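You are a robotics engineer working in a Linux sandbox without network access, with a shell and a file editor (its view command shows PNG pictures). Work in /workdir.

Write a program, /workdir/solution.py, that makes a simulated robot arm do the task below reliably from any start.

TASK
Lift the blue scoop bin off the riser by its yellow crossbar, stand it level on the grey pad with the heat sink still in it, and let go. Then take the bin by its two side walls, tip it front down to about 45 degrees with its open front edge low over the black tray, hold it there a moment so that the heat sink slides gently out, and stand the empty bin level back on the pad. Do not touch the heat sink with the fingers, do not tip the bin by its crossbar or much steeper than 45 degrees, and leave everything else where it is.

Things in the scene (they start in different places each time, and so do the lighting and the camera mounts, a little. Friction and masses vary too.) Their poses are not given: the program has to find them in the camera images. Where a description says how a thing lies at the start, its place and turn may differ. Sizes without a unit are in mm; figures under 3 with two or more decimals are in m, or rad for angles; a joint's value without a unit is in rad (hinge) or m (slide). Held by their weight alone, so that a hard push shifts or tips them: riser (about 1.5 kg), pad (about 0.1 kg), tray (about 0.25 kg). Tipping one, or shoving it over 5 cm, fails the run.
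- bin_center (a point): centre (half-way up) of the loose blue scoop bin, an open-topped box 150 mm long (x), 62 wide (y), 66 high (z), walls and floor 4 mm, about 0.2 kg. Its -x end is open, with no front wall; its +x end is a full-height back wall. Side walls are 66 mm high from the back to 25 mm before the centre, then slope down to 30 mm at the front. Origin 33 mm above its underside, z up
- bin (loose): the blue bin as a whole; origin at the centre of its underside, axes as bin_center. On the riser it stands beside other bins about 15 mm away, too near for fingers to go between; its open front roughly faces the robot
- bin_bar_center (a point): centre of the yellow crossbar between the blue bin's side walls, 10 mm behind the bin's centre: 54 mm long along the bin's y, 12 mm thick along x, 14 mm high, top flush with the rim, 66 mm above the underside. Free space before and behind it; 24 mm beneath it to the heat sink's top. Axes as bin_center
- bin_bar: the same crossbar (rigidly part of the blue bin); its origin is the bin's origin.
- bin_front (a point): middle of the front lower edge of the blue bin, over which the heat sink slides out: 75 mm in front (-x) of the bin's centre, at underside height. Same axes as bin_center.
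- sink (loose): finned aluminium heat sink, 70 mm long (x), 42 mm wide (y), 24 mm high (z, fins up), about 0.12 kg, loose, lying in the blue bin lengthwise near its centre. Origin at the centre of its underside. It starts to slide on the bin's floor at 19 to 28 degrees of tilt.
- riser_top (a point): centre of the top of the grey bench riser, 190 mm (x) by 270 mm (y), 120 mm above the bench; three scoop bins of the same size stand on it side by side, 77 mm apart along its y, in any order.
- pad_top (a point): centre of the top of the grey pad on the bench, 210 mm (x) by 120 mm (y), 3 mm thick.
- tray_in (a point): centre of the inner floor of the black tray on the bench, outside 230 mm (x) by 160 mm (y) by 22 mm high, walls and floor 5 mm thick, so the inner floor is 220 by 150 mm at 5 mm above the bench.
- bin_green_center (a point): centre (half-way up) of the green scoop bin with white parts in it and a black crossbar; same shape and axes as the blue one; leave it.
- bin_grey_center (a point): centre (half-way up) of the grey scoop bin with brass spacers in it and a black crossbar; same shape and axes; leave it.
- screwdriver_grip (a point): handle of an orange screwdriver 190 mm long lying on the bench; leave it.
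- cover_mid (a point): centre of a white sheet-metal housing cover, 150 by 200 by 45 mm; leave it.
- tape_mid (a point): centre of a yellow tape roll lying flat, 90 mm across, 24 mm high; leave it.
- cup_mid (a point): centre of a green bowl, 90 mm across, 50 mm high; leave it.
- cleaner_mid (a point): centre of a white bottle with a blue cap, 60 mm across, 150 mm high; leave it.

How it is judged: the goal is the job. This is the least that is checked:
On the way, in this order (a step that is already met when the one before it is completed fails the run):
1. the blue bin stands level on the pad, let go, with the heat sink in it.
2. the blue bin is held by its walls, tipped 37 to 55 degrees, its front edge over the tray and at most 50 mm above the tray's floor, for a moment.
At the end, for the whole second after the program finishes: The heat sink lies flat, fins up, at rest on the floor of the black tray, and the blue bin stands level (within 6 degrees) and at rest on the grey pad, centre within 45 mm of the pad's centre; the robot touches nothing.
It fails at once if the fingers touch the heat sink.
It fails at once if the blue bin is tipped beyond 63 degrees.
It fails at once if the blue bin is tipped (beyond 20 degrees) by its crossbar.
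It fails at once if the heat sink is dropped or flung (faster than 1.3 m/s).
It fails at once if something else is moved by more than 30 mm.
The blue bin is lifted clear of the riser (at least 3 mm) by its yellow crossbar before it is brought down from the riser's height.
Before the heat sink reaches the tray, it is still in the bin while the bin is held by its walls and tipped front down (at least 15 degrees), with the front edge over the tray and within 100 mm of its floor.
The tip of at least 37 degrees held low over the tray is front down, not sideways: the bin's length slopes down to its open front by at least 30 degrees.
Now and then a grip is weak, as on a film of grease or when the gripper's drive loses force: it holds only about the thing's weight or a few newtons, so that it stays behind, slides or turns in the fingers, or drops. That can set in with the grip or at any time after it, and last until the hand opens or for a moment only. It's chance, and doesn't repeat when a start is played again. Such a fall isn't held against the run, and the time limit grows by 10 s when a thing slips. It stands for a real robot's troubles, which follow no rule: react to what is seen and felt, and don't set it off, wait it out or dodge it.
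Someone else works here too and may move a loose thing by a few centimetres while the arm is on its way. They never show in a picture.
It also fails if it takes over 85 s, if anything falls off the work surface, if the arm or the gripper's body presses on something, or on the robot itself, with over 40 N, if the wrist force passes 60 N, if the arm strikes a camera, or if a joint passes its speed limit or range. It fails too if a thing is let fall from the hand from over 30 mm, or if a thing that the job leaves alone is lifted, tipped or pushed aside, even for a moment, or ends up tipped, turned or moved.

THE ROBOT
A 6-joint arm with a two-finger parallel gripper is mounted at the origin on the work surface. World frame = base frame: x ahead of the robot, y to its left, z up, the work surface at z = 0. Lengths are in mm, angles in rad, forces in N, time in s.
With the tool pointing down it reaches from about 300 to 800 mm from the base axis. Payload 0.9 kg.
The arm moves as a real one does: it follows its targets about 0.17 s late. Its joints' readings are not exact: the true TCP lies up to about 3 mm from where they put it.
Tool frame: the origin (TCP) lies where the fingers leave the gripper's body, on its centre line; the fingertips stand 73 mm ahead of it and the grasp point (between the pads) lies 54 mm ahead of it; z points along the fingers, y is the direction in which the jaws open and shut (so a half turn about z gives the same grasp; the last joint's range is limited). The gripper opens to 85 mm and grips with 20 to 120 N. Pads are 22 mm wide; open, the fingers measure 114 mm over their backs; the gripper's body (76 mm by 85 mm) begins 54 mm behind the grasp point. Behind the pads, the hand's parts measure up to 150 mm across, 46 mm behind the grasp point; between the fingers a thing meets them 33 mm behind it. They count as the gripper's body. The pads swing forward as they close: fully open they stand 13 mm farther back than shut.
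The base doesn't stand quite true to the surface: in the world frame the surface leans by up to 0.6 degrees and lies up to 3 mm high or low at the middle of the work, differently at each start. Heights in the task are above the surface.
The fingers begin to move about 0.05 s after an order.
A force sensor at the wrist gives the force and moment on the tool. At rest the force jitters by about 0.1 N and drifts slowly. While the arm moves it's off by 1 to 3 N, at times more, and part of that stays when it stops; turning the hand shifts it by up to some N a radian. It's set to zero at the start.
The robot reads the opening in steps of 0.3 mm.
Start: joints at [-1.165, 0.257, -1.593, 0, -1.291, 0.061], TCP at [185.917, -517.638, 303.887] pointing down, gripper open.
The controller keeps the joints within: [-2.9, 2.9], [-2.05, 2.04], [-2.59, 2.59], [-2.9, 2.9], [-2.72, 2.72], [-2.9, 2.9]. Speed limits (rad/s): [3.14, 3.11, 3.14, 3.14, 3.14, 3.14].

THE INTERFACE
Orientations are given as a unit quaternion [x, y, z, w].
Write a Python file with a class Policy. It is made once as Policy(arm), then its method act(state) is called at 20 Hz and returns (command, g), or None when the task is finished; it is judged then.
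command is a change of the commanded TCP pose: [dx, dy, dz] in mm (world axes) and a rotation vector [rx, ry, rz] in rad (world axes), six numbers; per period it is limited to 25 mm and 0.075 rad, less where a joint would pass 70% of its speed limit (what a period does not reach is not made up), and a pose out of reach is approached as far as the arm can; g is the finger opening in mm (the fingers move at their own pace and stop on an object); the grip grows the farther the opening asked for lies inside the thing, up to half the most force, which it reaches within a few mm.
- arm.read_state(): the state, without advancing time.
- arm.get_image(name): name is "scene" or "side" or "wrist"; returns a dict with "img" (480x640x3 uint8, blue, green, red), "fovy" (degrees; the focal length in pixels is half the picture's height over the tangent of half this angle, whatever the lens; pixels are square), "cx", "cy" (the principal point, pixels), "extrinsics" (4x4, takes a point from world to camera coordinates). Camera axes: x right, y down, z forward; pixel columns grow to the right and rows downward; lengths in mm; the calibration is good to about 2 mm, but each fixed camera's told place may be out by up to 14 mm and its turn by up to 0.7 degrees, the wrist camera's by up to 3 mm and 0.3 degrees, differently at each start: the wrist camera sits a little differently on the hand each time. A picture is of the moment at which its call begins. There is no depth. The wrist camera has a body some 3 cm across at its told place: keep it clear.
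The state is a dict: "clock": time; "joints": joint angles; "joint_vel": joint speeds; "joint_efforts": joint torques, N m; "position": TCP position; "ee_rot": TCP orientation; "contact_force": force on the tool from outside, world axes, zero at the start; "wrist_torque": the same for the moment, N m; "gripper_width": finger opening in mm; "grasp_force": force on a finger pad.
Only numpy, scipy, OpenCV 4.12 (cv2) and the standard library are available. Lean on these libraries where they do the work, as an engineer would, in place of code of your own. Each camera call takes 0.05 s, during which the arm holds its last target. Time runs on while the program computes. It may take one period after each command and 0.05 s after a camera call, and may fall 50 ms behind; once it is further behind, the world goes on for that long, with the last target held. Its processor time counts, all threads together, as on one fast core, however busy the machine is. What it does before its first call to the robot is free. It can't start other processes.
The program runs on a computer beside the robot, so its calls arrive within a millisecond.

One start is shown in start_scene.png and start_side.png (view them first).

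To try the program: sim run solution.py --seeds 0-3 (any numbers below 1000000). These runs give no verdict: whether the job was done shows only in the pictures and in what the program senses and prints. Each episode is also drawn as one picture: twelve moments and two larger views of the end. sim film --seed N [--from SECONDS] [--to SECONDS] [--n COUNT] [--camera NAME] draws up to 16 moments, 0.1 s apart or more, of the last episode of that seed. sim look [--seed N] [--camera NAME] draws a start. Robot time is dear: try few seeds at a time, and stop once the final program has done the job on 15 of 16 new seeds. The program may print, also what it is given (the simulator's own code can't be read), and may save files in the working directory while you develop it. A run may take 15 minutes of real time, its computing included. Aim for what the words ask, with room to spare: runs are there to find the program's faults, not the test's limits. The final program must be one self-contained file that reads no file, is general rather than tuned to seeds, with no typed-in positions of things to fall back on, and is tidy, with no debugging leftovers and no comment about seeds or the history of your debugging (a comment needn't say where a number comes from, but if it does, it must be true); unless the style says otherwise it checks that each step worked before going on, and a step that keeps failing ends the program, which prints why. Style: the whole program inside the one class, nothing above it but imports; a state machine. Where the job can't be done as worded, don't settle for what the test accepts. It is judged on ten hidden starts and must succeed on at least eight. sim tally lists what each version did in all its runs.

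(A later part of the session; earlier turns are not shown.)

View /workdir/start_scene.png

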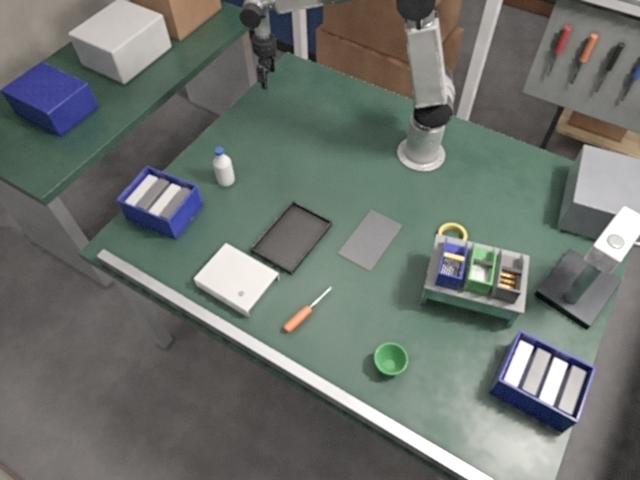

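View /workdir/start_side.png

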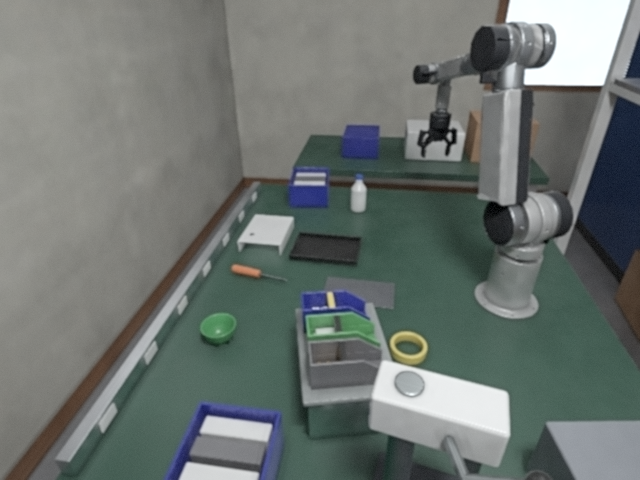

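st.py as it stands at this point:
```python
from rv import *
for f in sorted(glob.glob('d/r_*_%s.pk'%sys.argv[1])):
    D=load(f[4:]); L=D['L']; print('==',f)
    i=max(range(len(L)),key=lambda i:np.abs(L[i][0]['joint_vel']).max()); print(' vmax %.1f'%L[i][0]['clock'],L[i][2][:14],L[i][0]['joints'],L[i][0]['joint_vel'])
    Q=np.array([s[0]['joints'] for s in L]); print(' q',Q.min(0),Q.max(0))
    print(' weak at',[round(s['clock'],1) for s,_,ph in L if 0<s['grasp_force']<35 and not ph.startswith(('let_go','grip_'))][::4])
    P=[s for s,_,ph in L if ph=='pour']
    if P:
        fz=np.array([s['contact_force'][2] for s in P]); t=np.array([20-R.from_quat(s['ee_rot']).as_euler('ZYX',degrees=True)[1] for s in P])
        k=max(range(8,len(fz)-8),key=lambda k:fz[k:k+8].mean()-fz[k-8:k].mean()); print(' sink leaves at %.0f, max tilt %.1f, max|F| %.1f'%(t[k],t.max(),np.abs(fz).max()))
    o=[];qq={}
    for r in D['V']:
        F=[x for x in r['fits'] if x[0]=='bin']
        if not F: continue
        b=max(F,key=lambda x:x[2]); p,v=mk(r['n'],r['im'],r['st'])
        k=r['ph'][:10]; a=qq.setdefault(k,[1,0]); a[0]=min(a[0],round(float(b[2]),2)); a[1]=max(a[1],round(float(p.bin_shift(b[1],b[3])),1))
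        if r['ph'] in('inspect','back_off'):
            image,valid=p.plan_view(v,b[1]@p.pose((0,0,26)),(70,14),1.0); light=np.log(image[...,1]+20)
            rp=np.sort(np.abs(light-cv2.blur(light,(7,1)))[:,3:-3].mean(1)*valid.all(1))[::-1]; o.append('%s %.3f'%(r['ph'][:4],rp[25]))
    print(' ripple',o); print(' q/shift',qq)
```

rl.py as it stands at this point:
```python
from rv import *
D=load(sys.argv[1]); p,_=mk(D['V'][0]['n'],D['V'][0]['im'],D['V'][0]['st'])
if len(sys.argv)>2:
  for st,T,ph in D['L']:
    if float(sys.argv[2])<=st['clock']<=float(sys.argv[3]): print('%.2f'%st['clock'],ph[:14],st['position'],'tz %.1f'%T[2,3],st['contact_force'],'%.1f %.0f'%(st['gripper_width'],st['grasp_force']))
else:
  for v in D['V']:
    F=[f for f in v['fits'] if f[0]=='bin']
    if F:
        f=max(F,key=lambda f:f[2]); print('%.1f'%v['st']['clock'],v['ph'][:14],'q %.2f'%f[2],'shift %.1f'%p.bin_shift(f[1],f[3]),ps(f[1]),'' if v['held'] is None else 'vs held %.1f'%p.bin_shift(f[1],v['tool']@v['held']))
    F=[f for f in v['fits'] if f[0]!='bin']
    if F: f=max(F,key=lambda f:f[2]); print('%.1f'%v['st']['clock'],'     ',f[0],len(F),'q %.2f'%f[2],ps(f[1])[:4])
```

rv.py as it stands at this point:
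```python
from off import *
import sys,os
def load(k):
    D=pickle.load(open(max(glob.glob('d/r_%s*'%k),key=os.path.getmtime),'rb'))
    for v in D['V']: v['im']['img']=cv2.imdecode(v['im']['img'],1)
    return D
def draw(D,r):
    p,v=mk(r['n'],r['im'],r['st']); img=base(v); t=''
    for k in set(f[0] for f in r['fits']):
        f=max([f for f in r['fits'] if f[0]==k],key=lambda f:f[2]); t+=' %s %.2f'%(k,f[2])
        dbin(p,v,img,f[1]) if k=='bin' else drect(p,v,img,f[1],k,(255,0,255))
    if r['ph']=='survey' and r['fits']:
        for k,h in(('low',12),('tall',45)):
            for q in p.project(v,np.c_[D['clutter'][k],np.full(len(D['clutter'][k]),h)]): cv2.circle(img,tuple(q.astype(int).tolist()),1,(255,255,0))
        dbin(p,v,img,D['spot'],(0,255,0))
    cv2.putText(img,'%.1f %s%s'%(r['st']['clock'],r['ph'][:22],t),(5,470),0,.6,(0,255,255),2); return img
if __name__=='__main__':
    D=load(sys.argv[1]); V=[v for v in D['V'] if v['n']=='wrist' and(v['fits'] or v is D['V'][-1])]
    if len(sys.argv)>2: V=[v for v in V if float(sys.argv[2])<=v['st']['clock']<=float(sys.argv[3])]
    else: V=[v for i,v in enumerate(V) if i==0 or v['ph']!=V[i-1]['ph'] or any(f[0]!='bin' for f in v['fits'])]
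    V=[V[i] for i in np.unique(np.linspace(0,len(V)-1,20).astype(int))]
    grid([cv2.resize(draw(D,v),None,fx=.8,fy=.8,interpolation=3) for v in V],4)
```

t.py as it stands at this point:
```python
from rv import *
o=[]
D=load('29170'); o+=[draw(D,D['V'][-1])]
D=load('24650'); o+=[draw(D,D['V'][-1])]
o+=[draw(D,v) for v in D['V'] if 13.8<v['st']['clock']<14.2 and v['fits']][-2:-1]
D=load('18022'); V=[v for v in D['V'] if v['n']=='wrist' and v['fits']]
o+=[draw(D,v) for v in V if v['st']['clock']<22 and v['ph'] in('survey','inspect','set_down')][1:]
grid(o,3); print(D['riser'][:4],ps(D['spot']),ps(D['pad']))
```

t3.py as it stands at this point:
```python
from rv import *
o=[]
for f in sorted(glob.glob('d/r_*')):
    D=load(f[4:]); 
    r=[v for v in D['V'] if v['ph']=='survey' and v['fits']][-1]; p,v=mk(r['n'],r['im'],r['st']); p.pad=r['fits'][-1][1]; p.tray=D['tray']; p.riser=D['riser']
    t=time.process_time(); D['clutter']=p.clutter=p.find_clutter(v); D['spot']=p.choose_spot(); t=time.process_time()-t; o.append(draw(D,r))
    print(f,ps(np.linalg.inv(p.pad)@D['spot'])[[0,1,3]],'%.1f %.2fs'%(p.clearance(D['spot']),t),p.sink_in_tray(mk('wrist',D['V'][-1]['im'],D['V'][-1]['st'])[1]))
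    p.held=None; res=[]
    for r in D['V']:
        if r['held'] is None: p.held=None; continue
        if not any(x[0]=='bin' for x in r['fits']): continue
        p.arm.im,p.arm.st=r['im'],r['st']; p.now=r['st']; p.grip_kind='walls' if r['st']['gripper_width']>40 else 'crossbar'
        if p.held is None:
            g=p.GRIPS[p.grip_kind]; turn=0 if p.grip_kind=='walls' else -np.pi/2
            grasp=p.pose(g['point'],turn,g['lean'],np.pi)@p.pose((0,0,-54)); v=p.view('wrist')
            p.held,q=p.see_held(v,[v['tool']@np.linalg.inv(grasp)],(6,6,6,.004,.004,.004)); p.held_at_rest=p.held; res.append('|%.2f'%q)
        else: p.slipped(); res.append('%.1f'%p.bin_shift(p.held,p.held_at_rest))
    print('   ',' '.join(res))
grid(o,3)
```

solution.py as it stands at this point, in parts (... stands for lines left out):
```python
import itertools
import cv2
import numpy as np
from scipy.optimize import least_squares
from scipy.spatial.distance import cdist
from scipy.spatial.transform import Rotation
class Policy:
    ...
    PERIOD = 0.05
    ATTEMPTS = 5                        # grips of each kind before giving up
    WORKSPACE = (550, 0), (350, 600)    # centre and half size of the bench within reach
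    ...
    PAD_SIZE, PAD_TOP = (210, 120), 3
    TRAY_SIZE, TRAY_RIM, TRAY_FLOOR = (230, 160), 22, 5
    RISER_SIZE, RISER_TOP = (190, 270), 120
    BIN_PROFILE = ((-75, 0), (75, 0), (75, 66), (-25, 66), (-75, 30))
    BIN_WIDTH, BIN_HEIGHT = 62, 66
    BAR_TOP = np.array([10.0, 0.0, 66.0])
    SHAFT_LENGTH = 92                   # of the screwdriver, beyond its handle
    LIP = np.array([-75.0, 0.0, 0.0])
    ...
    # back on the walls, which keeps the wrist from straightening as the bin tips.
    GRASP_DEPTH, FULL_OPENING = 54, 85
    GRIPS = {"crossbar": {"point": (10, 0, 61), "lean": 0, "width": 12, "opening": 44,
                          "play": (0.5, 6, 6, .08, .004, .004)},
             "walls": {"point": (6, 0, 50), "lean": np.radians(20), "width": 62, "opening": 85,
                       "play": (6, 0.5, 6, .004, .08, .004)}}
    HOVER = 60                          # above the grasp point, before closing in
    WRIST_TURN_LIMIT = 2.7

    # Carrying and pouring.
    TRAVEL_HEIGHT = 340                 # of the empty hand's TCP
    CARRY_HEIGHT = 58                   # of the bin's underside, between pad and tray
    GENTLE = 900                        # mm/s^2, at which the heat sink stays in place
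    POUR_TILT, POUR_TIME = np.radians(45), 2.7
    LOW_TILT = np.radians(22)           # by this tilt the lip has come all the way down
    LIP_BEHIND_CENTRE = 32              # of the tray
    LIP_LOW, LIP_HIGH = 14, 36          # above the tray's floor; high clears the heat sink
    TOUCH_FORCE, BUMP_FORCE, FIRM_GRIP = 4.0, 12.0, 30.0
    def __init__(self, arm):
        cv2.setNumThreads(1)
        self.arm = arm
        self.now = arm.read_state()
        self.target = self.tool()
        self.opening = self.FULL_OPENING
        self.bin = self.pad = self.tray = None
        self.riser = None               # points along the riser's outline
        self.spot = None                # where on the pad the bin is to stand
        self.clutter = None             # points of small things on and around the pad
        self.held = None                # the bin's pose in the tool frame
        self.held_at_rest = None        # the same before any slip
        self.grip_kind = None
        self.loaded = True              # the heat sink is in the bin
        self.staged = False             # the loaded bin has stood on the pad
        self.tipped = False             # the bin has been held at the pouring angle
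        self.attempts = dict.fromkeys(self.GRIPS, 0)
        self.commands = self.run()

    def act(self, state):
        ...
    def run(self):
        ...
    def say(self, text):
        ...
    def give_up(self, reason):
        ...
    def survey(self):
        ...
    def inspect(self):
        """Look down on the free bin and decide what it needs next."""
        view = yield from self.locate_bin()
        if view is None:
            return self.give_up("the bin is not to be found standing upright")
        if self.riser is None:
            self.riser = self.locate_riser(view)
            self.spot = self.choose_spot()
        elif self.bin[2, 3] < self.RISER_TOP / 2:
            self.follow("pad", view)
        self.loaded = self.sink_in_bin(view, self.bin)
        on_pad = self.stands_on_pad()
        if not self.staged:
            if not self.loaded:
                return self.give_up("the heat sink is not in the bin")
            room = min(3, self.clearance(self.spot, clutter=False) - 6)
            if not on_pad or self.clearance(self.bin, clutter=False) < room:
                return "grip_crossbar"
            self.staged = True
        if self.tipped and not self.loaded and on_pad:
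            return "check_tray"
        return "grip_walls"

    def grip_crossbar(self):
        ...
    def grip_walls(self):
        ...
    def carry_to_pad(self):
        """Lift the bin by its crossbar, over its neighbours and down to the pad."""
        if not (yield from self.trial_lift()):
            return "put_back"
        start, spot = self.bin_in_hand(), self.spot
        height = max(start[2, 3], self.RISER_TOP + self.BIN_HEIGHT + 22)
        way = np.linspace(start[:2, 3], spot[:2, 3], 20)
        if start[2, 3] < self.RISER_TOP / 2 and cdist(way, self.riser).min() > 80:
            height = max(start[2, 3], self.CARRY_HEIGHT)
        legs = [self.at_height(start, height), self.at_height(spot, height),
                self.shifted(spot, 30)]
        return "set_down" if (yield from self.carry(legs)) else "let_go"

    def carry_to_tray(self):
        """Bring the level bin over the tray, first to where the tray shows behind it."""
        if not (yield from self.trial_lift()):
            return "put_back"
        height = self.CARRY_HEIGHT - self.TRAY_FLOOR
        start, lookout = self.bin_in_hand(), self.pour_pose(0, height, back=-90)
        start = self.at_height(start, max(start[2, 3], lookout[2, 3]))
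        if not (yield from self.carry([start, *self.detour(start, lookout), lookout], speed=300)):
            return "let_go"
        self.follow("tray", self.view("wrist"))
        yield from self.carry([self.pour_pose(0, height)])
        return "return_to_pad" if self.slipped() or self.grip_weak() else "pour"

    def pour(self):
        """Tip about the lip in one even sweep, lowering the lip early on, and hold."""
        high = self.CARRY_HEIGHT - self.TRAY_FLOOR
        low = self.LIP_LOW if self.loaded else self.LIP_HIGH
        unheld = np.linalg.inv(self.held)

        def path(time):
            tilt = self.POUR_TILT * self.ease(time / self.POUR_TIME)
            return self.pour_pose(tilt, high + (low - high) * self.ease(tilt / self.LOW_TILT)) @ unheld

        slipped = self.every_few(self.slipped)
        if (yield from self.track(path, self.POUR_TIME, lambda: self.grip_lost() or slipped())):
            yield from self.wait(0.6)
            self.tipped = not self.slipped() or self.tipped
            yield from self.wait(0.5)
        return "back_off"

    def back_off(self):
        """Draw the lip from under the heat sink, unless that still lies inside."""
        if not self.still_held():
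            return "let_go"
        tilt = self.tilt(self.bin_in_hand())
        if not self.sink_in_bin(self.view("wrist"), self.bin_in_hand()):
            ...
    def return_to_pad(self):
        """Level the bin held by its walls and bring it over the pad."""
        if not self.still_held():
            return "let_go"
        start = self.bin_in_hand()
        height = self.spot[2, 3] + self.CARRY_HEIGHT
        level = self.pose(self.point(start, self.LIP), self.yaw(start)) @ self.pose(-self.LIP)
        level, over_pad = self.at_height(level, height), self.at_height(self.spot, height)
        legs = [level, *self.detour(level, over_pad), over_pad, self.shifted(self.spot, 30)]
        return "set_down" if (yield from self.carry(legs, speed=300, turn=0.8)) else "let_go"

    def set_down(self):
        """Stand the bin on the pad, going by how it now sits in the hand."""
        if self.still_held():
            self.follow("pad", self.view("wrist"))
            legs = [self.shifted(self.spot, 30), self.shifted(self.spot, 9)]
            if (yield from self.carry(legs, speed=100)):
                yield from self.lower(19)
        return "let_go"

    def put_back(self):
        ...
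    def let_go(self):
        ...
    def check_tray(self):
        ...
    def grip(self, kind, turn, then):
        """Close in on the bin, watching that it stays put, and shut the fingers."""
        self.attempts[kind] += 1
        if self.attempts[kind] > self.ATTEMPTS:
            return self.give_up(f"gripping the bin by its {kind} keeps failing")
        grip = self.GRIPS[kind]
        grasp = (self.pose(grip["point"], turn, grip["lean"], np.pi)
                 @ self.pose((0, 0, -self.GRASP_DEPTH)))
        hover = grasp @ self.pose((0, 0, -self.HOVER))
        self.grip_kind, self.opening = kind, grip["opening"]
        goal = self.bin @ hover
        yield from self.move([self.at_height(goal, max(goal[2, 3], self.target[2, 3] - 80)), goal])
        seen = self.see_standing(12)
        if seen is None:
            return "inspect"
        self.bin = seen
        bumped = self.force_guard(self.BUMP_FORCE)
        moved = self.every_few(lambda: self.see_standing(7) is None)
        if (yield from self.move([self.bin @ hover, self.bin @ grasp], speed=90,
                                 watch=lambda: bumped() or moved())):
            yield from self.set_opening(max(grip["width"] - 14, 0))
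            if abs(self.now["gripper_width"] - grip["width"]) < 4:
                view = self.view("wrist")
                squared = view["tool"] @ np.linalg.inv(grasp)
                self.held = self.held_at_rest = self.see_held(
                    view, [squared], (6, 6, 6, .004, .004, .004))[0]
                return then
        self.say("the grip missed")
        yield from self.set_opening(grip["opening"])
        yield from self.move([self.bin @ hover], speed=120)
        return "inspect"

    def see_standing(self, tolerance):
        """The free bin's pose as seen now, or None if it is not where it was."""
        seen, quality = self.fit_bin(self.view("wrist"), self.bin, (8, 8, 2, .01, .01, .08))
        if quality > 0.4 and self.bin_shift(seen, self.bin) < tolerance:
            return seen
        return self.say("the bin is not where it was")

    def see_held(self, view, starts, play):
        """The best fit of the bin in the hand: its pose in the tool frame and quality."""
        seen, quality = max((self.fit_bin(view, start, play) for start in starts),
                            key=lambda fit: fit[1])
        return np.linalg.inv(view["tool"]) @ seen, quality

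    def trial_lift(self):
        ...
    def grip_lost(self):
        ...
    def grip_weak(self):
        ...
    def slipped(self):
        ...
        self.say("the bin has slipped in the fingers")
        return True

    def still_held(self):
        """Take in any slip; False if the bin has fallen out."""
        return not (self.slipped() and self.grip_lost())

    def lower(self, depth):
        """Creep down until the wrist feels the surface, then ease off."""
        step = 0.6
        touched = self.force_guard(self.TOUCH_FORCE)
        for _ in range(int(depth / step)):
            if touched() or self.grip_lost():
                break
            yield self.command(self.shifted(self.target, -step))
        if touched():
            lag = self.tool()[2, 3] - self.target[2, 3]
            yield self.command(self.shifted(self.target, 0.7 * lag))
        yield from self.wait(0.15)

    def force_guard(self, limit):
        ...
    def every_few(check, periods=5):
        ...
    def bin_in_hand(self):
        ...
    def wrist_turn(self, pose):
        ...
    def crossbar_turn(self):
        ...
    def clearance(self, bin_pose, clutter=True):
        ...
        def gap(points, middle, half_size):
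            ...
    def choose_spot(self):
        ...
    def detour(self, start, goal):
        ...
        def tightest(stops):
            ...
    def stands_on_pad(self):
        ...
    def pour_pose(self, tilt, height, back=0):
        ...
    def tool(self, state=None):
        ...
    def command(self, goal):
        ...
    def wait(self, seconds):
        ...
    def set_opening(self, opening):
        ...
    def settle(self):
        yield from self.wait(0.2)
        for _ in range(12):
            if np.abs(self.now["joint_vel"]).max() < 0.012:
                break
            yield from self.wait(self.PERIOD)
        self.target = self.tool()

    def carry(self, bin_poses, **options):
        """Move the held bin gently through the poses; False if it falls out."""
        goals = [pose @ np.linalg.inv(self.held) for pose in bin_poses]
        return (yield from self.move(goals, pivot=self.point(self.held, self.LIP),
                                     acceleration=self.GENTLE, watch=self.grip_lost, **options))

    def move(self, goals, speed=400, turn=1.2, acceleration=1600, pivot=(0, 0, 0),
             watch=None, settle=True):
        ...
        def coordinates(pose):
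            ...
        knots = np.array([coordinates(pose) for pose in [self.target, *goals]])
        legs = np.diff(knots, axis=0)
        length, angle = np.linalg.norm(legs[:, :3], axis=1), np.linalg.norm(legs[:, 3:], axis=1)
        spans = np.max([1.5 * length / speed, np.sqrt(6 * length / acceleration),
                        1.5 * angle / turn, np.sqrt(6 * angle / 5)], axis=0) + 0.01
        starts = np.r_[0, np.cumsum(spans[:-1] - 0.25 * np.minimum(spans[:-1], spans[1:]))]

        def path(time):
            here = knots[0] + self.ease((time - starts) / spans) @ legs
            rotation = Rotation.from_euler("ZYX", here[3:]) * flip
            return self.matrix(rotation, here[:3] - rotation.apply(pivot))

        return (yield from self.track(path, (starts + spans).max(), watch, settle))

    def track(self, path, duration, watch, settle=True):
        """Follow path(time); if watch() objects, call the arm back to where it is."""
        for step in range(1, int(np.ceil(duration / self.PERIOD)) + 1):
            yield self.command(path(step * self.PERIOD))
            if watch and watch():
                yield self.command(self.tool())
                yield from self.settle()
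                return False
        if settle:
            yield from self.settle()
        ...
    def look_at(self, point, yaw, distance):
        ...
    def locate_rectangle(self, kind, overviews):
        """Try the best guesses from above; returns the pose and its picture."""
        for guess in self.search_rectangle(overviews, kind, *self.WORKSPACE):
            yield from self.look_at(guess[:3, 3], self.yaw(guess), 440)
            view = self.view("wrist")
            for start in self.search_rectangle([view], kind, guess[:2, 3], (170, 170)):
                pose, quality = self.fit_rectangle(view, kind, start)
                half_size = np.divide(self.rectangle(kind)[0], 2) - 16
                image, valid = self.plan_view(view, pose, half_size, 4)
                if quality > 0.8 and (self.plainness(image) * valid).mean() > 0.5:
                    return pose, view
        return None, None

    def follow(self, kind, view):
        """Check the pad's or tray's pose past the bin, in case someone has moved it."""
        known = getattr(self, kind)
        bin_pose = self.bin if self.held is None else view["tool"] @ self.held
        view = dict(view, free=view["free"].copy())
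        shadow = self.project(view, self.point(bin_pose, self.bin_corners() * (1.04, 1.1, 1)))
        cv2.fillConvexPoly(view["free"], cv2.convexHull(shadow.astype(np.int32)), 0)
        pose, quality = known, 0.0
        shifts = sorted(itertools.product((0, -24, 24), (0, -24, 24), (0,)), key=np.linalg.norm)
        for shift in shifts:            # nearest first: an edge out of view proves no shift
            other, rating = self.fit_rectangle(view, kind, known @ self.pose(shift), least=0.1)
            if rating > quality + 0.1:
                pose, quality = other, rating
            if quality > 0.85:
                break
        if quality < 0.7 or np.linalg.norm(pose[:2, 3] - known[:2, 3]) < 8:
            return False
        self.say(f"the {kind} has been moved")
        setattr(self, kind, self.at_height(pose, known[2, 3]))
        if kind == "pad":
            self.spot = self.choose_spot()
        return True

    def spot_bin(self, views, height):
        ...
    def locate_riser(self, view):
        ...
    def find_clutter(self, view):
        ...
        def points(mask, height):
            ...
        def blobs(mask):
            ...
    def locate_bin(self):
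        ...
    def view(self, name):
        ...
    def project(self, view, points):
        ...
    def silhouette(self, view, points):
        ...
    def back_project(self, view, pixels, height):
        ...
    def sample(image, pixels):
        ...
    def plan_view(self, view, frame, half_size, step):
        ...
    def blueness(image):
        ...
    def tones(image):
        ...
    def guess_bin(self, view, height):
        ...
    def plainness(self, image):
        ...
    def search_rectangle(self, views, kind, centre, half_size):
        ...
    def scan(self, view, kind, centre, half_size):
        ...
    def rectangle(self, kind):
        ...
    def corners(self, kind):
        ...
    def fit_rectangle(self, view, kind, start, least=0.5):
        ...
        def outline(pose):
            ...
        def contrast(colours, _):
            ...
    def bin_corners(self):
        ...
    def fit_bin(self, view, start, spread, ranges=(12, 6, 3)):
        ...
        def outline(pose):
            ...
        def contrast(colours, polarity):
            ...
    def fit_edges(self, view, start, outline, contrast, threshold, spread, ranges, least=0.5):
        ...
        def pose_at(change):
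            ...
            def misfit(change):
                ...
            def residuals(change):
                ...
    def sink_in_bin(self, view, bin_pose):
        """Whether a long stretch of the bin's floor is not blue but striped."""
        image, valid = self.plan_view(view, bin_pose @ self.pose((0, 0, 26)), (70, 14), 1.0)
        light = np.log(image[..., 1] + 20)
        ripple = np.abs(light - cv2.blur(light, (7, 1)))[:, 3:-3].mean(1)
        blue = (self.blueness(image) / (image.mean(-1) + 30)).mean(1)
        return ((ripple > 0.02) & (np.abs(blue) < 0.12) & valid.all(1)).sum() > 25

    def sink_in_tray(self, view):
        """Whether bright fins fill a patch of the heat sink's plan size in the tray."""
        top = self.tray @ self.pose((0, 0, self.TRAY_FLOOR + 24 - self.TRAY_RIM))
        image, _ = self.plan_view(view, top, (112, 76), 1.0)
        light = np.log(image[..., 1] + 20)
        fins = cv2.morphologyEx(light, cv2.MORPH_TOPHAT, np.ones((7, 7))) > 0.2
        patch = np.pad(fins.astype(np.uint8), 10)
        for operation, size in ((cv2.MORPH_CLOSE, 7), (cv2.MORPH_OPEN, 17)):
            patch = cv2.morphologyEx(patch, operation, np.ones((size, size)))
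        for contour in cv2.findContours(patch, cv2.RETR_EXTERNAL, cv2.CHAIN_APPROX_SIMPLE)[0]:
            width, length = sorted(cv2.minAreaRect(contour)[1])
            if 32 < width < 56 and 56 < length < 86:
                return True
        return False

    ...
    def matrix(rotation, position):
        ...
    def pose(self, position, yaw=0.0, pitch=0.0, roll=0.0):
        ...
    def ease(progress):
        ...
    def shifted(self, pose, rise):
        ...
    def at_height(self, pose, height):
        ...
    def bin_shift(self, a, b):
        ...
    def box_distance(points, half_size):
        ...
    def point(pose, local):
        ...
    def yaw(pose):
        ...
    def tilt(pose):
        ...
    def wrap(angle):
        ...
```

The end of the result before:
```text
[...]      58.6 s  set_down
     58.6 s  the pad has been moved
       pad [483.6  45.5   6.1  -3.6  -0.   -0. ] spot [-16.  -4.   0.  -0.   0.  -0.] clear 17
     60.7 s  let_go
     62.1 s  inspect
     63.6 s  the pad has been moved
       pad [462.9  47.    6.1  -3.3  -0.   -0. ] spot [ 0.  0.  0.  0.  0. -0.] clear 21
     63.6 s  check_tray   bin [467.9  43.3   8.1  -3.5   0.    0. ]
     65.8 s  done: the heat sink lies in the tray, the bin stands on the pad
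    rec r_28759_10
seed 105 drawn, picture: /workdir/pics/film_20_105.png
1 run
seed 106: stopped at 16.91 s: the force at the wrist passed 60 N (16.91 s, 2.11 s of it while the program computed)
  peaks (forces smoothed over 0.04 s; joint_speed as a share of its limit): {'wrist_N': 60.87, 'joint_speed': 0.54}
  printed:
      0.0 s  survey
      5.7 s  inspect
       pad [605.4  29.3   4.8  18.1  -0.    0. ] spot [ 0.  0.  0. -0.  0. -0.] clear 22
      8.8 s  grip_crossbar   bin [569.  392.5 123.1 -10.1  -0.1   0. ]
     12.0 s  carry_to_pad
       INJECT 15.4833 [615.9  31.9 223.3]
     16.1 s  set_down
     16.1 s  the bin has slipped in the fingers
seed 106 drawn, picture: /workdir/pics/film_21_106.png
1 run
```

```bash
cd /workdir; python3 st.py 8; python3 st.py 9;  python3 rl.py 18022 | awk '$1>24 && $1<33'; python3 rl.py 18022 25 29.4 | awk 'NR%4==0' ; python3 rl.py 16079 | awk '($1>46 && $1<55)||($1>62&&$1<69)';python3 rl.py 16079 62 66 | awk 'NR%4==0'; cat > t.py <<'E'
from rv import *
o=[]
D=load('18022'); o+=[draw(D,v) for v in D['V'] if v['fits'] and (25<v['st']['clock']<29.45)]; o+=[draw(D,D['V'][-1])]
D=load('28759'); o+=[draw(D,v) for v in D['V'] if v['fits'] and (58.5<v['st']['clock']<59)][-1:]
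for v in D['V']:
    if 58.5<v['st']['clock']<59:
        for f in v['fits']: print(f[0],round(f[2],2),ps(f[1]))
D=load('16079'); o+=[draw(D,v) for v in D['V'] if v['fits'] and any(abs(v['st']['clock']-t)<.13 for t in(29.4,42.4,47,50.85,62.8,65.7))]
grid(o[:12],4)
E
python3 t.py
```

View /workdir/m.png

```text
== d/r_18022_8.pk
 vmax 62.4 check_tray [-0.28 -0.02 -1.89 -0.03 -0.97  0.09] [-0.88 -0.13 -0.    0.65 -0.08 -2.12]
 q [-1.17 -0.03 -1.9  -0.33 -1.67 -1.  ] [ 0.45  0.98 -0.84  0.44 -0.67  2.61]
 weak at [25.6]
 sink leaves at 24, max tilt 44.7, max|F| 3.4
 ripple ['insp 0.174', 'insp 0.179', 'insp 0.135', 'back 0.010', 'insp 0.009']
 q/shift {'inspect': [1, 126.0], 'grip_cross': [0.98, 2.0], 'carry_to_p': [0.98, 0.3], 'set_down': [0.84, 0.7], 'grip_walls': [0.84, 3.5], 'carry_to_t': [0.75, 1.3], 'return_to_': [0.79, 0.4], 'pour': [0.69, 0.8], 'back_off': [0.69, 0.1]}
== d/r_16079_9.pk
 vmax 6.0 inspect [ 0.4  -0.26 -2.04 -0.2  -1.13  0.73] [ 1.02  0.39  0.28 -0.43 -0.24  1.82]
 q [-1.17 -0.32 -2.24 -0.3  -2.04 -0.77] [ 1.    1.17 -0.55  0.37 -0.56  2.09]
 weak at [29.7, 30.0, 30.2, 30.7, 30.9, 31.1, 65.1]
 sink leaves at 25, max tilt 44.7, max|F| 4.0
 ripple ['insp 0.143', 'insp 0.175', 'back 0.152', 'insp 0.071', 'insp 0.131', 'back 0.137', 'insp 0.184', 'insp 0.200', 'back 0.021']
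 q/shift {'inspect': [0.95, 124.3], 'grip_cross': [0.7, 1.8], 'carry_to_p': [0.73, 0.6], 'set_down': [0.0, 0.8], 'grip_walls': [0.44, 5.6], 'carry_to_t': [0.5, 12.3], 'pour': [0.46, 8.2], 'back_off': [0.28, 11.1], 'return_to_': [0.13, 4.0]}
24.8 grip_walls q 0.84 shift 2.1 [607.09 -35.4    5.98 -60.8   -0.64   0.35] 
25.5 carry_to_tray q 0.84 shift 0.6 [605.74 -34.81  15.79 -60.83  -0.69   0.24] vs held 0.6
28.2       tray 9 q 0.91 [ 500.56 -295.23   23.24    6.95]
29.4 carry_to_tray q 0.82 shift 1.3 [ 582.85 -289.15   51.55    6.3    -0.49   -0.16] vs held 5.8
29.6 return_to_pad q 0.82 shift 0.1 [ 583.13 -288.49   50.98    6.31   -0.44   -0.18] vs held 0.1
32.8 set_down q 0.84 shift 0.3 [606.82 -31.46  37.85 -60.65  -0.03   0.08] vs held 0.3
32.8       pad 1 q 0.96 [613.53  -3.61   5.89  11.53]
25.18 carry_to_tray [617.85 -56.57 111.21] tz 118.7 [-0.13  0.57 -2.99] 61.1 65
25.38 carry_to_tray [618.1  -56.51 116.07] tz 118.7 [-0.06  0.09 -2.93] 61.1 65
25.63 carry_to_tray [619.02 -56.73 117.83] tz 120.8 [-0.14  0.39 -1.94] 61.6 23
25.83 carry_to_tray [618.97 -56.82 126.33] tz 141.3 [-0.47  0.14 -3.68] 60.8 72
26.03 carry_to_tray [619.66 -57.01 147.48] tz 157.3 [ 0.4   0.02 -3.41] 60.8 72
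26.23 carry_to_tray [618.91 -60.53 159.02] tz 157.7 [ 0.31  0.54 -3.03] 60.8 72
26.43 carry_to_tray [615.71 -80.57 163.18] tz 157.6 [ 0.05  0.65 -3.13] 60.8 72
26.63 carry_to_tray [ 608.94 -111.    162.84] tz 157.6 [-0.6   0.   -4.09] 60.8 72
26.83 carry_to_tray [ 598.77 -147.12  162.56] tz 157.5 [ 0.06  1.54 -2.39] 60.8 72
27.03 carry_to_tray [ 585.71 -184.87  162.97] tz 157.5 [-0.33  0.85 -3.58] 60.8 72
27.23 carry_to_tray [ 568.84 -220.54  161.05] tz 157.5 [-0.27 -0.88 -3.09] 60.8 72
27.43 carry_to_tray [ 550.91 -251.7   160.46] tz 157.4 [ 0.24  0.89 -3.47] 60.8 72
27.63 carry_to_tray [ 535.13 -275.7   160.71] tz 157.4 [-0.31  0.31 -2.74] 60.8 72
27.83 carry_to_tray [ 525.21 -289.58  160.83] tz 157.4 [-0.44  0.58 -2.76] 60.8 72
28.03 carry_to_tray [ 521.8  -293.04  159.46] tz 157.4 [-0.41  0.85 -3.26] 60.8 72
28.28 carry_to_tray [ 520.97 -293.68  158.88] tz 159.0 [-0.35  0.47 -3.04] 60.8 72
28.48 carry_to_tray [ 528.83 -295.41  161.32] tz 158.5 [-1.29  0.66 -2.57] 60.8 72
28.68 carry_to_tray [ 556.1  -293.16  160.29] tz 157.9 [-0.81  0.89 -1.76] 60.8 72
28.88 carry_to_tray [ 587.3  -289.55  159.06] tz 157.4 [ 0.53  1.06 -3.67] 60.8 72
29.08 carry_to_tray [ 604.92 -286.85  157.57] tz 157.4 [-0.07  0.82 -3.28] 60.8 72
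29.28 carry_to_tray [ 607.83 -285.25  157.87] tz 157.4 [-0.39  0.66 -3.02] 60.8 72
46.3 grip_walls q 0.52 shift 5.6 [ 576.06 -220.48   16.31   -5.64   14.67   -1.39] 
47.0 carry_to_tray q 0.50 shift 3.2 [ 571.94 -220.18   26.79   -5.79   15.94   -1.36] vs held 3.2
48.8       tray 1 q 0.97 [ 463.82 -226.59   19.66    1.84]
50.0 carry_to_tray q 0.52 shift 0.4 [ 572.23 -225.12   56.04    1.6    -0.09    0.05] vs held 0.4
50.4 pour q 0.51 shift 0.6 [ 572.68 -223.88   55.32    1.67    0.13    0.09] vs held 0.6
50.8 pour q 0.51 shift 8.2 [ 563.5  -222.19   55.49    1.73    5.93   -0.12] vs held 11.4
51.5 back_off q 0.53 shift 1.1 [ 564.51 -221.53   55.25    1.59    5.49   -0.14] vs held 1.1
51.8 return_to_pad q 0.53 shift 0.6 [ 565.21 -221.15   55.48    1.56    5.33   -0.21] vs held 0.6
54.1 set_down q 0.54 shift 0.8 [447.96 -45.61  34.39   0.55   0.6    0.02] vs held 0.8
54.2       pad 1 q 0.98 [446.69 -44.81   2.8    0.44]
62.1 grip_walls q 0.84 shift 1.9 [462.96 -42.56   2.8    1.96  -0.09  -0.  ] 
62.8 carry_to_tray q 0.84 shift 0.2 [460.88 -42.81  12.5    1.89   0.05   0.03] vs held 0.2
64.6       tray 1 q 0.94 [ 463.9  -226.67   19.89    1.98]
65.8 carry_to_tray q 0.79 shift 12.3 [ 569.41 -226.56   51.83    1.85    4.     -0.11] vs held 8.4
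66.0 return_to_pad q 0.79 shift 0.3 [ 570.08 -225.78   51.89    1.95    3.9    -0.11] vs held 0.3
68.2 set_down q 0.85 shift 0.5 [449.08 -44.75  34.34   0.38  -0.09  -0.05] vs held 0.5
68.2       pad 1 q 1.00 [446.85 -44.86   2.67   0.46]
62.23 carry_to_tray [488.79 -42.84 103.43] tz 106.2 [ 3.04  1.98 23.46] 61.3 66
62.42 carry_to_tray [487.72 -42.84 104.87] tz 115.2 [ 0.23  0.15 -4.16] 61.1 66
62.62 carry_to_tray [486.83 -43.08 111.99] tz 115.2 [-0.02  0.55 -3.15] 61.1 66
62.88 carry_to_tray [487.79 -43.14 114.22] tz 117.0 [-0.14  0.49 -3.46] 61.1 66
63.08 carry_to_tray [487.94 -43.16 123.12] tz 138.0 [-0.25  0.41 -4.3 ] 61.1 66
63.27 carry_to_tray [488.75 -43.17 144.75] tz 155.6 [-0.38  1.03 -2.89] 61.1 66
63.48 carry_to_tray [490.03 -50.75 157.34] tz 156.5 [-0.62  1.56 -4.09] 61.1 66
63.67 carry_to_tray [494.23 -82.86 160.61] tz 156.5 [ 0.28  0.55 -3.54] 61.1 66
63.88 carry_to_tray [ 499.47 -128.15  160.28] tz 156.5 [ 0.71  0.73 -3.89] 61.1 66
64.08 carry_to_tray [ 504.91 -175.42  160.24] tz 156.5 [-0.73 -0.38 -3.88] 61.1 66
64.28 carry_to_tray [ 508.84 -212.07  159.59] tz 156.5 [ 0.26  0.16 -3.82] 61.1 66
64.47 carry_to_tray [ 510.27 -225.84  158.37] tz 156.5 [ 0.35  0.56 -3.54] 61.1 66
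64.72 carry_to_tray [ 510.94 -226.67  158.6 ] tz 158.4 [-0.27  0.71 -3.47] 61.1 66
64.92 carry_to_tray [ 519.83 -229.04  159.02] tz 157.8 [-1.36  0.16 -2.73] 61.1 66
65.12 carry_to_tray [ 546.96 -229.8   158.24] tz 157.1 [-0.35  0.58 -2.8 ] 60.8 72
65.33 carry_to_tray [ 578.19 -229.08  156.77] tz 156.5 [ 1.06  0.68 -3.22] 60.8 72
65.53 carry_to_tray [ 595.76 -228.09  155.28] tz 156.5 [ 0.28  0.45 -3.57] 60.8 72
65.72 carry_to_tray [ 598.54 -226.56  156.48] tz 156.5 [ 0.14  0.63 -3.42] 60.8 72
bin 0.73 [460.04  47.34  37.31  -3.29   0.39  -0.08]
pad 0.4 [461.1   46.74   5.25  -3.45  -0.    -0.  ]
pad 0.0 [458.2   23.7    3.    -3.24   0.     0.  ]
pad 0.0 [460.91  71.62   3.    -3.24   0.     0.  ]
pad 0.0 [435.59  49.02   3.    -3.24   0.     0.  ]
pad 1.0 [483.63  45.51   5.37  -3.62  -0.    -0.  ]
```

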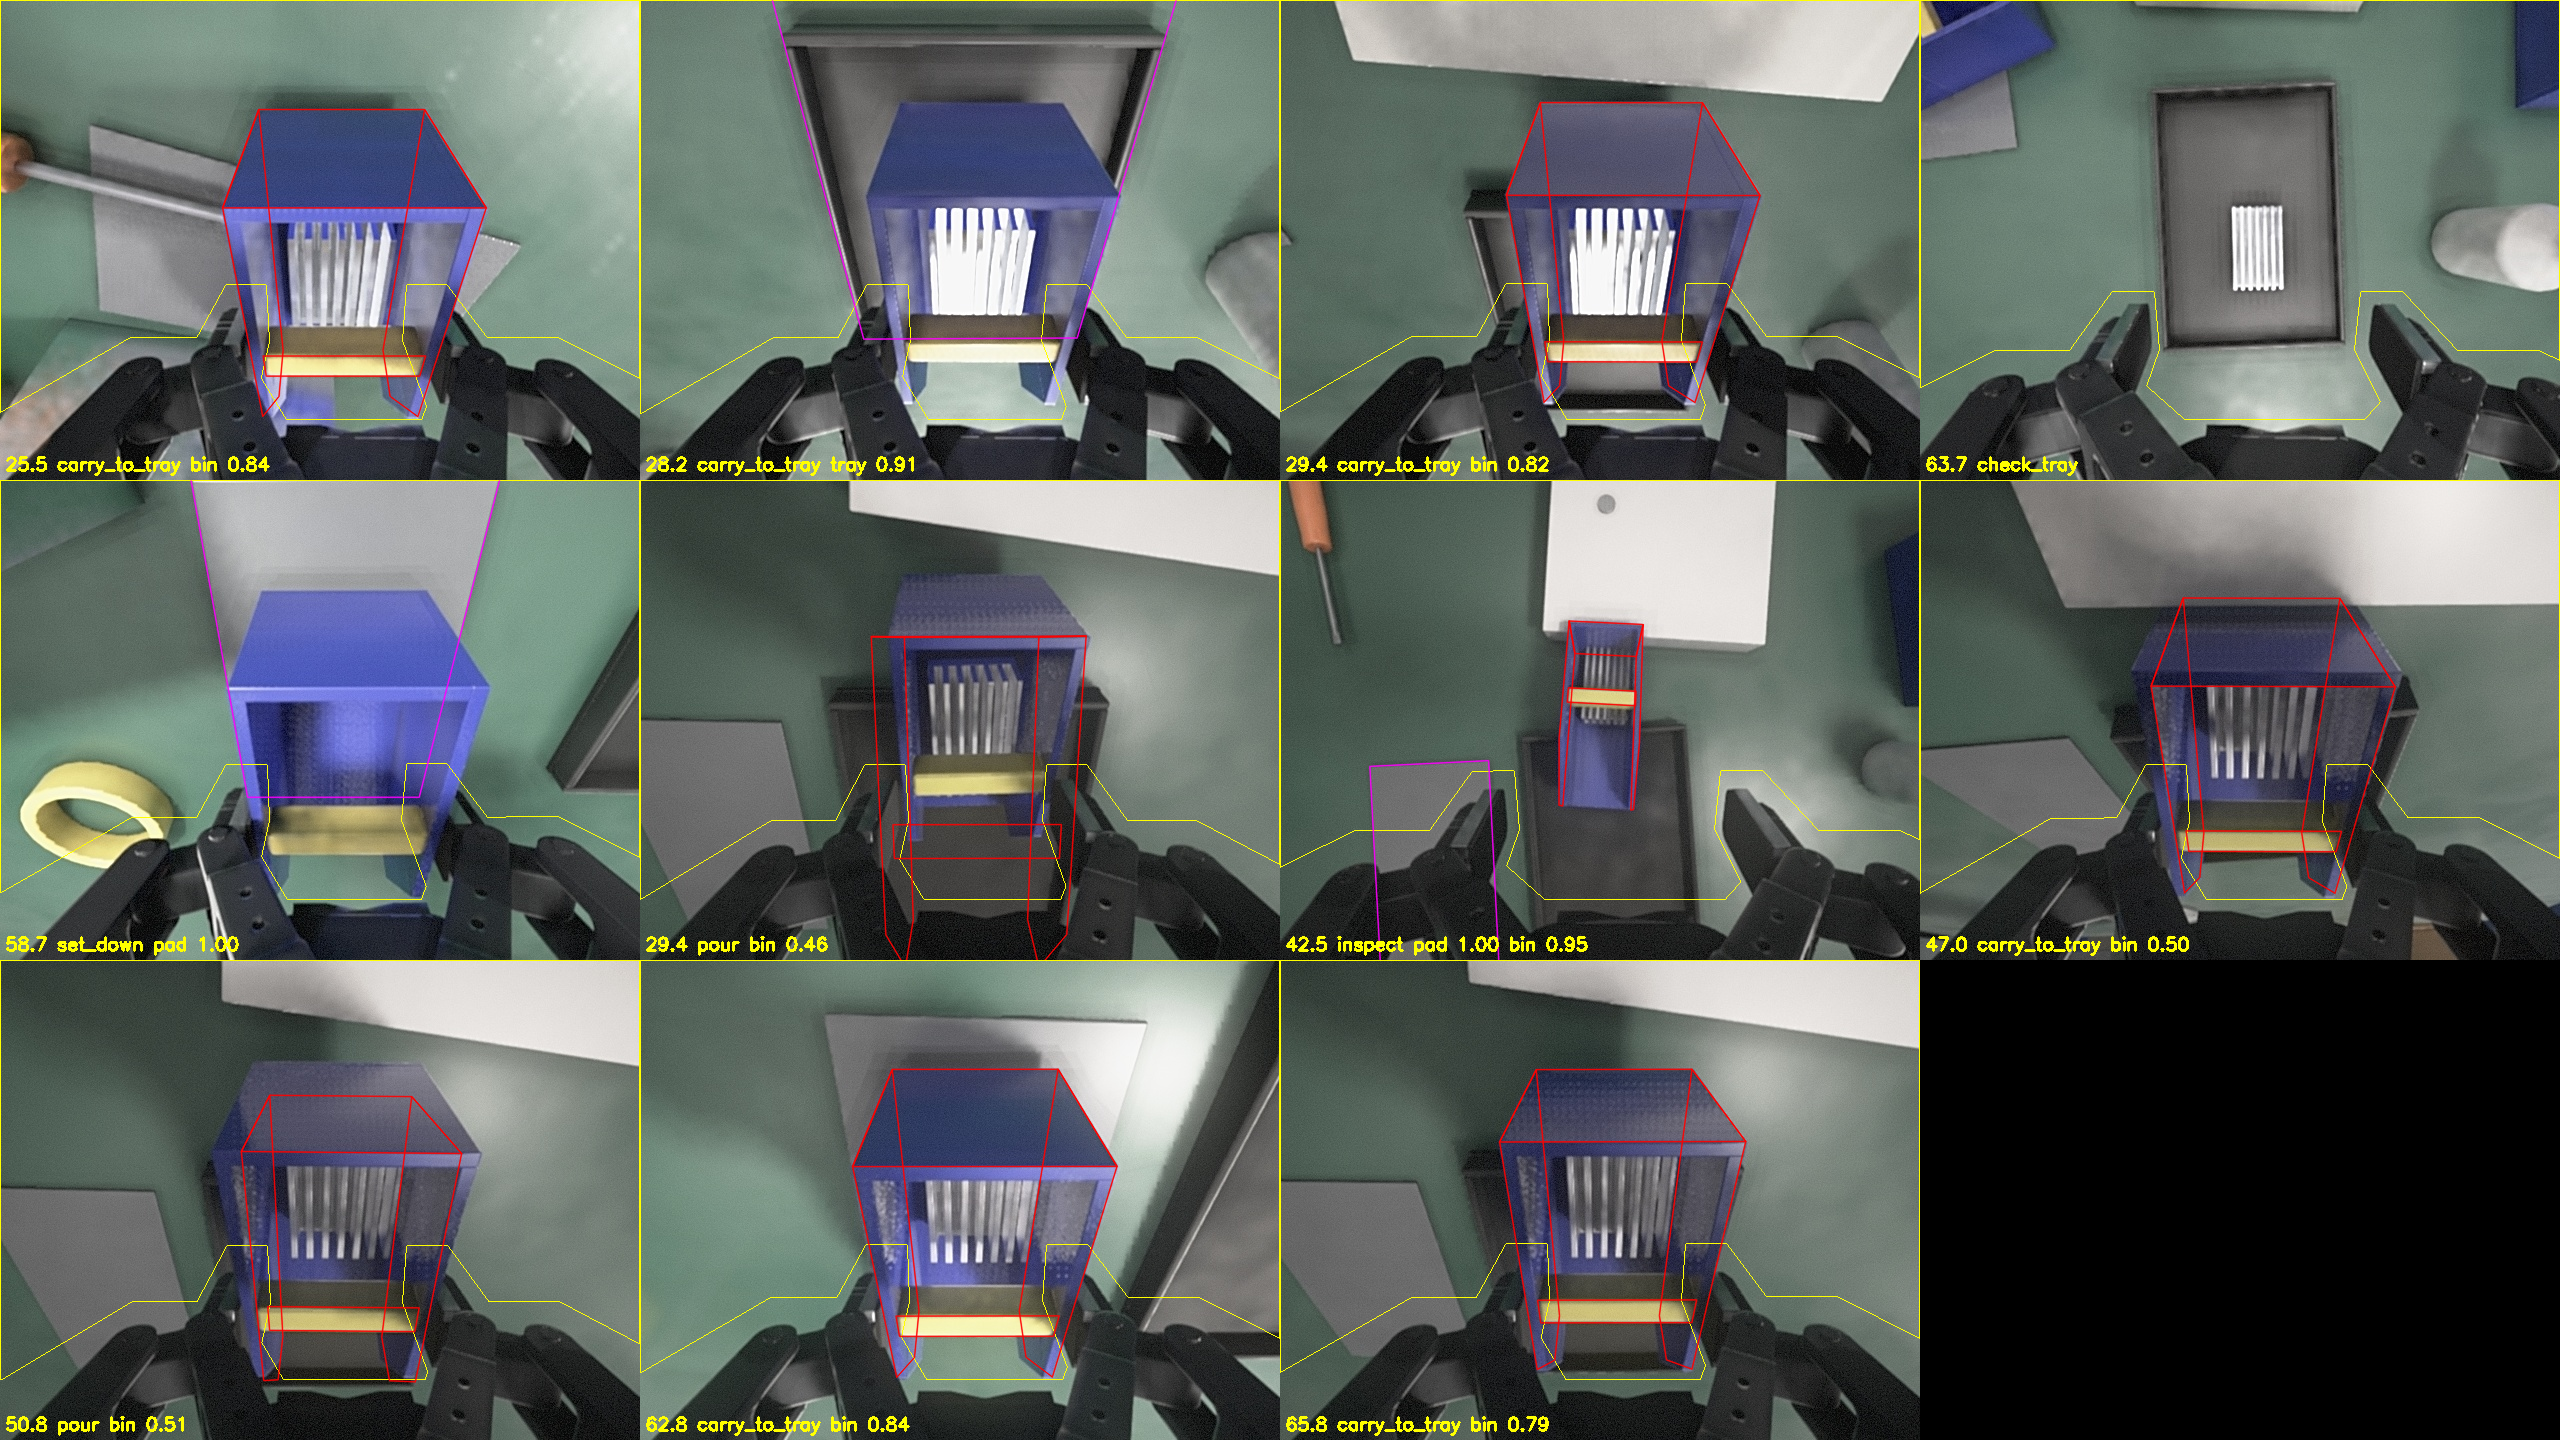

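```bash
cd /workdir; cat > e.py <<'E'
exec(open('ed1.py').read())
rep("    WRIST_TURN_LIMIT = 2.7\n","    WRIST_TURN_LIMIT = 2.7\n    SMALL_SLIP, LARGE_SLIP = 5, 14      # a slip between these is made up for by the arm\n")
rep("        self.held_at_rest = None        # the same before any slip\n","        self.held_at_first = None       # the same before any slip\n        self.held_quality = None        # how well it fitted the picture then\n        self.fallen = False\n")
between('                view = self.view("wrist")\n                squared','                return then','''                play = np.maximum(grip["play"], (6, 6, 6, 0, 0, 0))
                self.held, self.held_quality = self.see_held(np.linalg.inv(grasp), play, 0.65)
                self.held_at_first, self.fallen = self.held, False
''')
between('    def see_held(','    def lower(','''    def see_held(self, expected, play, enough):
        """The bin's pose in the tool frame and the fit's quality; searches if need be."""
        view = self.view("wrist")
        fits = [self.fit_bin(view, view["tool"] @ expected, play)]
        if fits[0][1] < enough:
            pivot = view["tool"] @ self.pose((0, 0, self.GRASP_DEPTH))
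            on_pivot = self.pose((0, 0, -self.GRASP_DEPTH)) @ expected
            for swing in np.radians([0, -7, 7, -15, 15, -25, 25]):
                start = pivot @ self.pose((0, 0, 0), 0, swing) @ on_pivot
                fits += [self.fit_bin(view, self.shifted(start, rise), play)
                         for rise in (5, -6, -13, -20)]
                if max(quality for _, quality in fits) > enough:
                    break
        seen, quality = max(fits, key=lambda fit: fit[1])
        return np.linalg.inv(view["tool"]) @ seen, quality

    def slip(self):
        """Bring the bin's pose in the hand up to date; returns how far it has slipped."""
        if self.grip_lost():
            return np.inf
        seen, quality = self.see_held(self.held, self.GRIPS[self.grip_kind]["play"],
                                      0.8 * self.held_quality)
        if quality < 0.6 * self.held_quality:
            self.say("the bin is not seen in the hand")
            self.fallen = self.now["grasp_force"] < self.FIRM_GRIP
            return np.inf
        if self.bin_shift(seen, self.held) > 2.5:
            self.say(f"the bin has slipped by {self.bin_shift(seen, self.held):.0f} mm")
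            self.held = seen
        return self.bin_shift(self.held, self.held_at_first)

    def grip_lost(self):
        return self.fallen or self.now["gripper_width"] < self.GRIPS[self.grip_kind]["width"] - 6

    def still_held(self):
        self.slip()
        return not self.grip_lost()

    def grip_sound(self, tolerance):
        sound = self.slip() < tolerance and self.now["grasp_force"] > self.FIRM_GRIP
        if not sound:
            self.say("the grip is not to be trusted")
        return sound

    def trial_lift(self):
        """Raise the bin a little and check that it came along, firmly held."""
        yield from self.carry([self.shifted(self.bin_in_hand(), 12)], speed=60)
        return self.grip_sound(self.SMALL_SLIP)

''')
rep('''        self.follow("tray", self.view("wrist"))
        yield from self.carry([self.pour_pose(0, height)])
        return "return_to_pad" if self.slipped() or self.grip_weak() else "pour"
''','''        if not self.grip_sound(self.LARGE_SLIP):
            return "return_to_pad"
        self.follow("tray", self.view("wrist"))
        yield from self.carry([self.pour_pose(0, height)])
        return "pour" if self.grip_sound(self.LARGE_SLIP) else "return_to_pad"
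''')
between('        unheld = np','        return "back_off"\n\n    def back_off','''
        def path(time):
            tilt = self.POUR_TILT * self.ease(time / self.POUR_TIME)
            lip = high + (low - high) * self.ease(tilt / self.LOW_TILT)
            return self.pour_pose(tilt, lip) @ np.linalg.inv(self.held)

        slipped = self.every_few(lambda: self.slip() > self.LARGE_SLIP)
        if (yield from self.track(path, self.POUR_TIME, lambda: self.grip_lost() or slipped())):
            yield from self.wait(1.0)
            if self.slip() < np.inf:
                self.tipped |= abs(self.tilt(self.bin_in_hand()) - self.POUR_TILT) < np.radians(6)
''')
s=s.replace("self.shifted(spot, 30)","self.shifted(spot, self.PAUSE_HEIGHT)").replace("self.shifted(self.spot, 30)","self.shifted(self.spot, self.PAUSE_HEIGHT)")
rep("    GENTLE =","    PAUSE_HEIGHT = 36                   # over the pad, for a last look before setting down\n    GENTLE =")
rep('''            legs = [self.shifted(self.spot, self.PAUSE_HEIGHT), self.shifted(self.spot, 9)]
            if (yield from self.carry(legs, speed=100)):
''','''            yield from self.carry([self.shifted(self.spot, self.PAUSE_HEIGHT - 8)], speed=120,
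                                  settle=False)
            bumped = self.force_guard(self.BUMP_FORCE)
            if (yield from self.carry([self.shifted(self.spot, 9)], speed=50, guard=bumped)):
''')
rep('''    def carry(self, bin_poses, **options):
        """Move the held bin gently through the poses; False if it falls out."""''','''    def carry(self, bin_poses, guard=lambda: False, **options):
        """Move the held bin gently through the poses; False if it falls or guard() objects."""''')
rep('''acceleration=self.GENTLE, watch=self.grip_lost, **options))''','''acceleration=self.GENTLE,
                                     watch=lambda: self.grip_lost() or guard(), **options))''')
between('        pose, quality = known, 0.0','        self.say(f"the {kind} has','''        pose, quality = known, 0.0
        shifts = sorted(itertools.product((0, -24, 24), (0, -24, 24), (0,)), key=np.linalg.norm)
        for shift in shifts:            # a farther place must match more of the whole outline
            other, rating = self.fit_rectangle(view, kind, known @ self.pose(shift), least=1)
            if rating > quality + 0.06:
                pose, quality = other, rating
        if quality < 0.17 or np.linalg.norm(pose[:2, 3] - known[:2, 3]) < 9:
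            return
''')
rep('''            self.spot = self.choose_spot()
        return True
''','''            self.spot = self.choose_spot()
''')
rep('''        light = np.log(image[..., 1] + 20)
        fins = cv2.morphologyEx(light, cv2.MORPH_TOPHAT, np.ones((7, 7))) > 0.2
''','''        fins = cv2.morphologyEx(image[..., 1], cv2.MORPH_TOPHAT, np.ones((9, 9))) > 12
''')
open('solution.py','w').write(s)
E
python3 e.py
cat > t3.py <<'E'
from rv import *
for f in sorted(glob.glob('d/r_*')):
    D=load(f[4:]); print(f,mk('wrist',D['V'][-1]['im'],D['V'][-1]['st'])[0] and 0)
    p,v=mk('wrist',D['V'][-1]['im'],D['V'][-1]['st']); p.tray=D['tray']; print(' tray',D['V'][-1]['ph'],p.sink_in_tray(v))
    for r in D['V']:
        F=[x for x in r['fits'] if x[0] in('pad','tray')]
        if not F or r['ph']=='survey': continue
        p,v=mk('wrist',r['im'],r['st']); k=F[0][0]; setattr(p,k,F[0][3]); p.held=r['held']; p.choose_spot=lambda:0
        if p.held is None: p.bin=max([x for x in r['fits'] if x[0]=='bin'],key=lambda x:x[2])[1]
        Q=[]; o=p.fit_rectangle
        def g(*a,**kw): x=o(*a,**kw); Q.append(x[1]); return x
        p.fit_rectangle=g; p.follow(k,v); print('  %.1f'%r['st']['clock'],r['ph'][:10],k,np.array(Q),(getattr(p,k)-F[0][3])[:2,3])
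E
python3 t3.py
```

```text
d/r_16079_9.pk 0
 tray inspect True
  15.0 set_down pad [0.41 0.39 0.   0.25 0.23 0.23 0.   0.21 0.  ] [0. 0.]
  21.0 inspect pad [1.   0.59 0.45 1.   0.51 0.6  0.   0.29 0.  ] [0. 0.]
  27.0 carry_to_t tray [0.49 0.23 0.25 0.21 0.24 0.   0.   0.   0.  ] [0. 0.]
  35.2 the bin ha pad [0.3  0.32 0.21 0.   0.   0.11 0.   0.17 0.  ] [0. 0.]
  42.5 inspect pad [0.3  0.3  0.3  0.3  0.3  0.31 0.17 0.32 0.3 ] [0. 0.]
  48.8 carry_to_t tray [0.48 0.19 0.23 0.34 0.21 0.17 0.17 0.   0.  ] [0. 0.]
  54.2 set_down pad [0.36 0.28 0.23 0.26 0.14 0.2  0.18 0.   0.  ] [0. 0.]
  58.7 inspect pad [0.85 0.46 0.34 0.85 0.52 0.47 0.   0.29 0.23] [0. 0.]
  64.6 carry_to_t tray [0.48 0.21 0.28 0.29 0.23 0.   0.   0.   0.  ] [0. 0.]
  68.2 set_down pad [0.38 0.35 0.23 0.   0.14 0.17 0.   0.18 0.  ] [0. 0.]
  73.0 inspect pad [1.   0.62 0.41 1.   0.51 0.24 0.   0.29 0.  ] [0. 0.]
  79.1 carry_to_t tray [0.47 0.21 0.25 0.22 0.22 0.   0.   0.   0.  ] [0. 0.]
  89.7 set_down pad [0.38 0.36 0.22 0.   0.15 0.   0.   0.22 0.  ] [0. 0.]
d/r_18022_8.pk 0
 tray check_tray True
  15.6 set_down pad [0.4  0.21 0.22 0.15 0.   0.   0.   0.   0.  ] [0. 0.]
  21.4 inspect pad [0.76 0.76 0.47 0.77 0.31 0.76 0.45 0.   0.32] [0. 0.]
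  28.2 carry_to_t tray [0.42 0.23 0.21 0.27 0.23 0.   0.11 0.   0.  ] [0. 0.]
  32.8 set_down pad [0.44 0.27 0.27 0.11 0.2  0.   0.   0.   0.13] [0. 0.]
  37.7 inspect pad [0.75 0.75 0.42 0.75 0.29 0.74 0.41 0.   0.25] [0. 0.]
  44.5 carry_to_t tray [0.48 0.22 0.24 0.25 0.22 0.   0.   0.   0.  ] [0. 0.]
  56.1 set_down pad [0.42 0.24 0.22 0.11 0.17 0.   0.   0.   0.11] [0. 0.]
  61.0 inspect pad [0.75 0.75 0.45 0.75 0.3  0.75 0.43 0.   0.28] [0. 0.]
d/r_28759_10.pk 0
 tray check_tray True
 18.7 s  the pad has been moved
  18.7 set_down pad [0.   0.23 0.   0.18 0.   0.51 0.   0.19 0.  ] [-26.45 -18.64]
  24.7 inspect pad [1.   1.   0.54 0.52 1.   0.   0.   1.   0.37] [0. 0.]
  30.8 carry_to_t tray [0.44 0.31 0.35 0.29 0.17 0.23 0.27 0.   0.12] [0. 0.]
  34.4 the bin ha pad [0.14 0.   0.   0.   0.15 0.   0.   0.   0.  ] [0. 0.]
  41.9 inspect pad [0.8  0.8  0.8  0.47 0.8  0.   0.   0.52 0.8 ] [0. 0.]
  47.7 carry_to_t tray [0.5  0.3  0.24 0.33 0.24 0.19 0.12 0.   0.  ] [0. 0.]
  58.7 set_down pad [0.18 0.   0.   0.   0.15 0.   0.   0.   0.  ] [0. 0.]
 63.7 s  the pad has been moved
  63.7 inspect pad [0.84 0.84 0.24 0.84 0.51 0.2  0.84 0.   0.  ] [-20.7   1.6]
```

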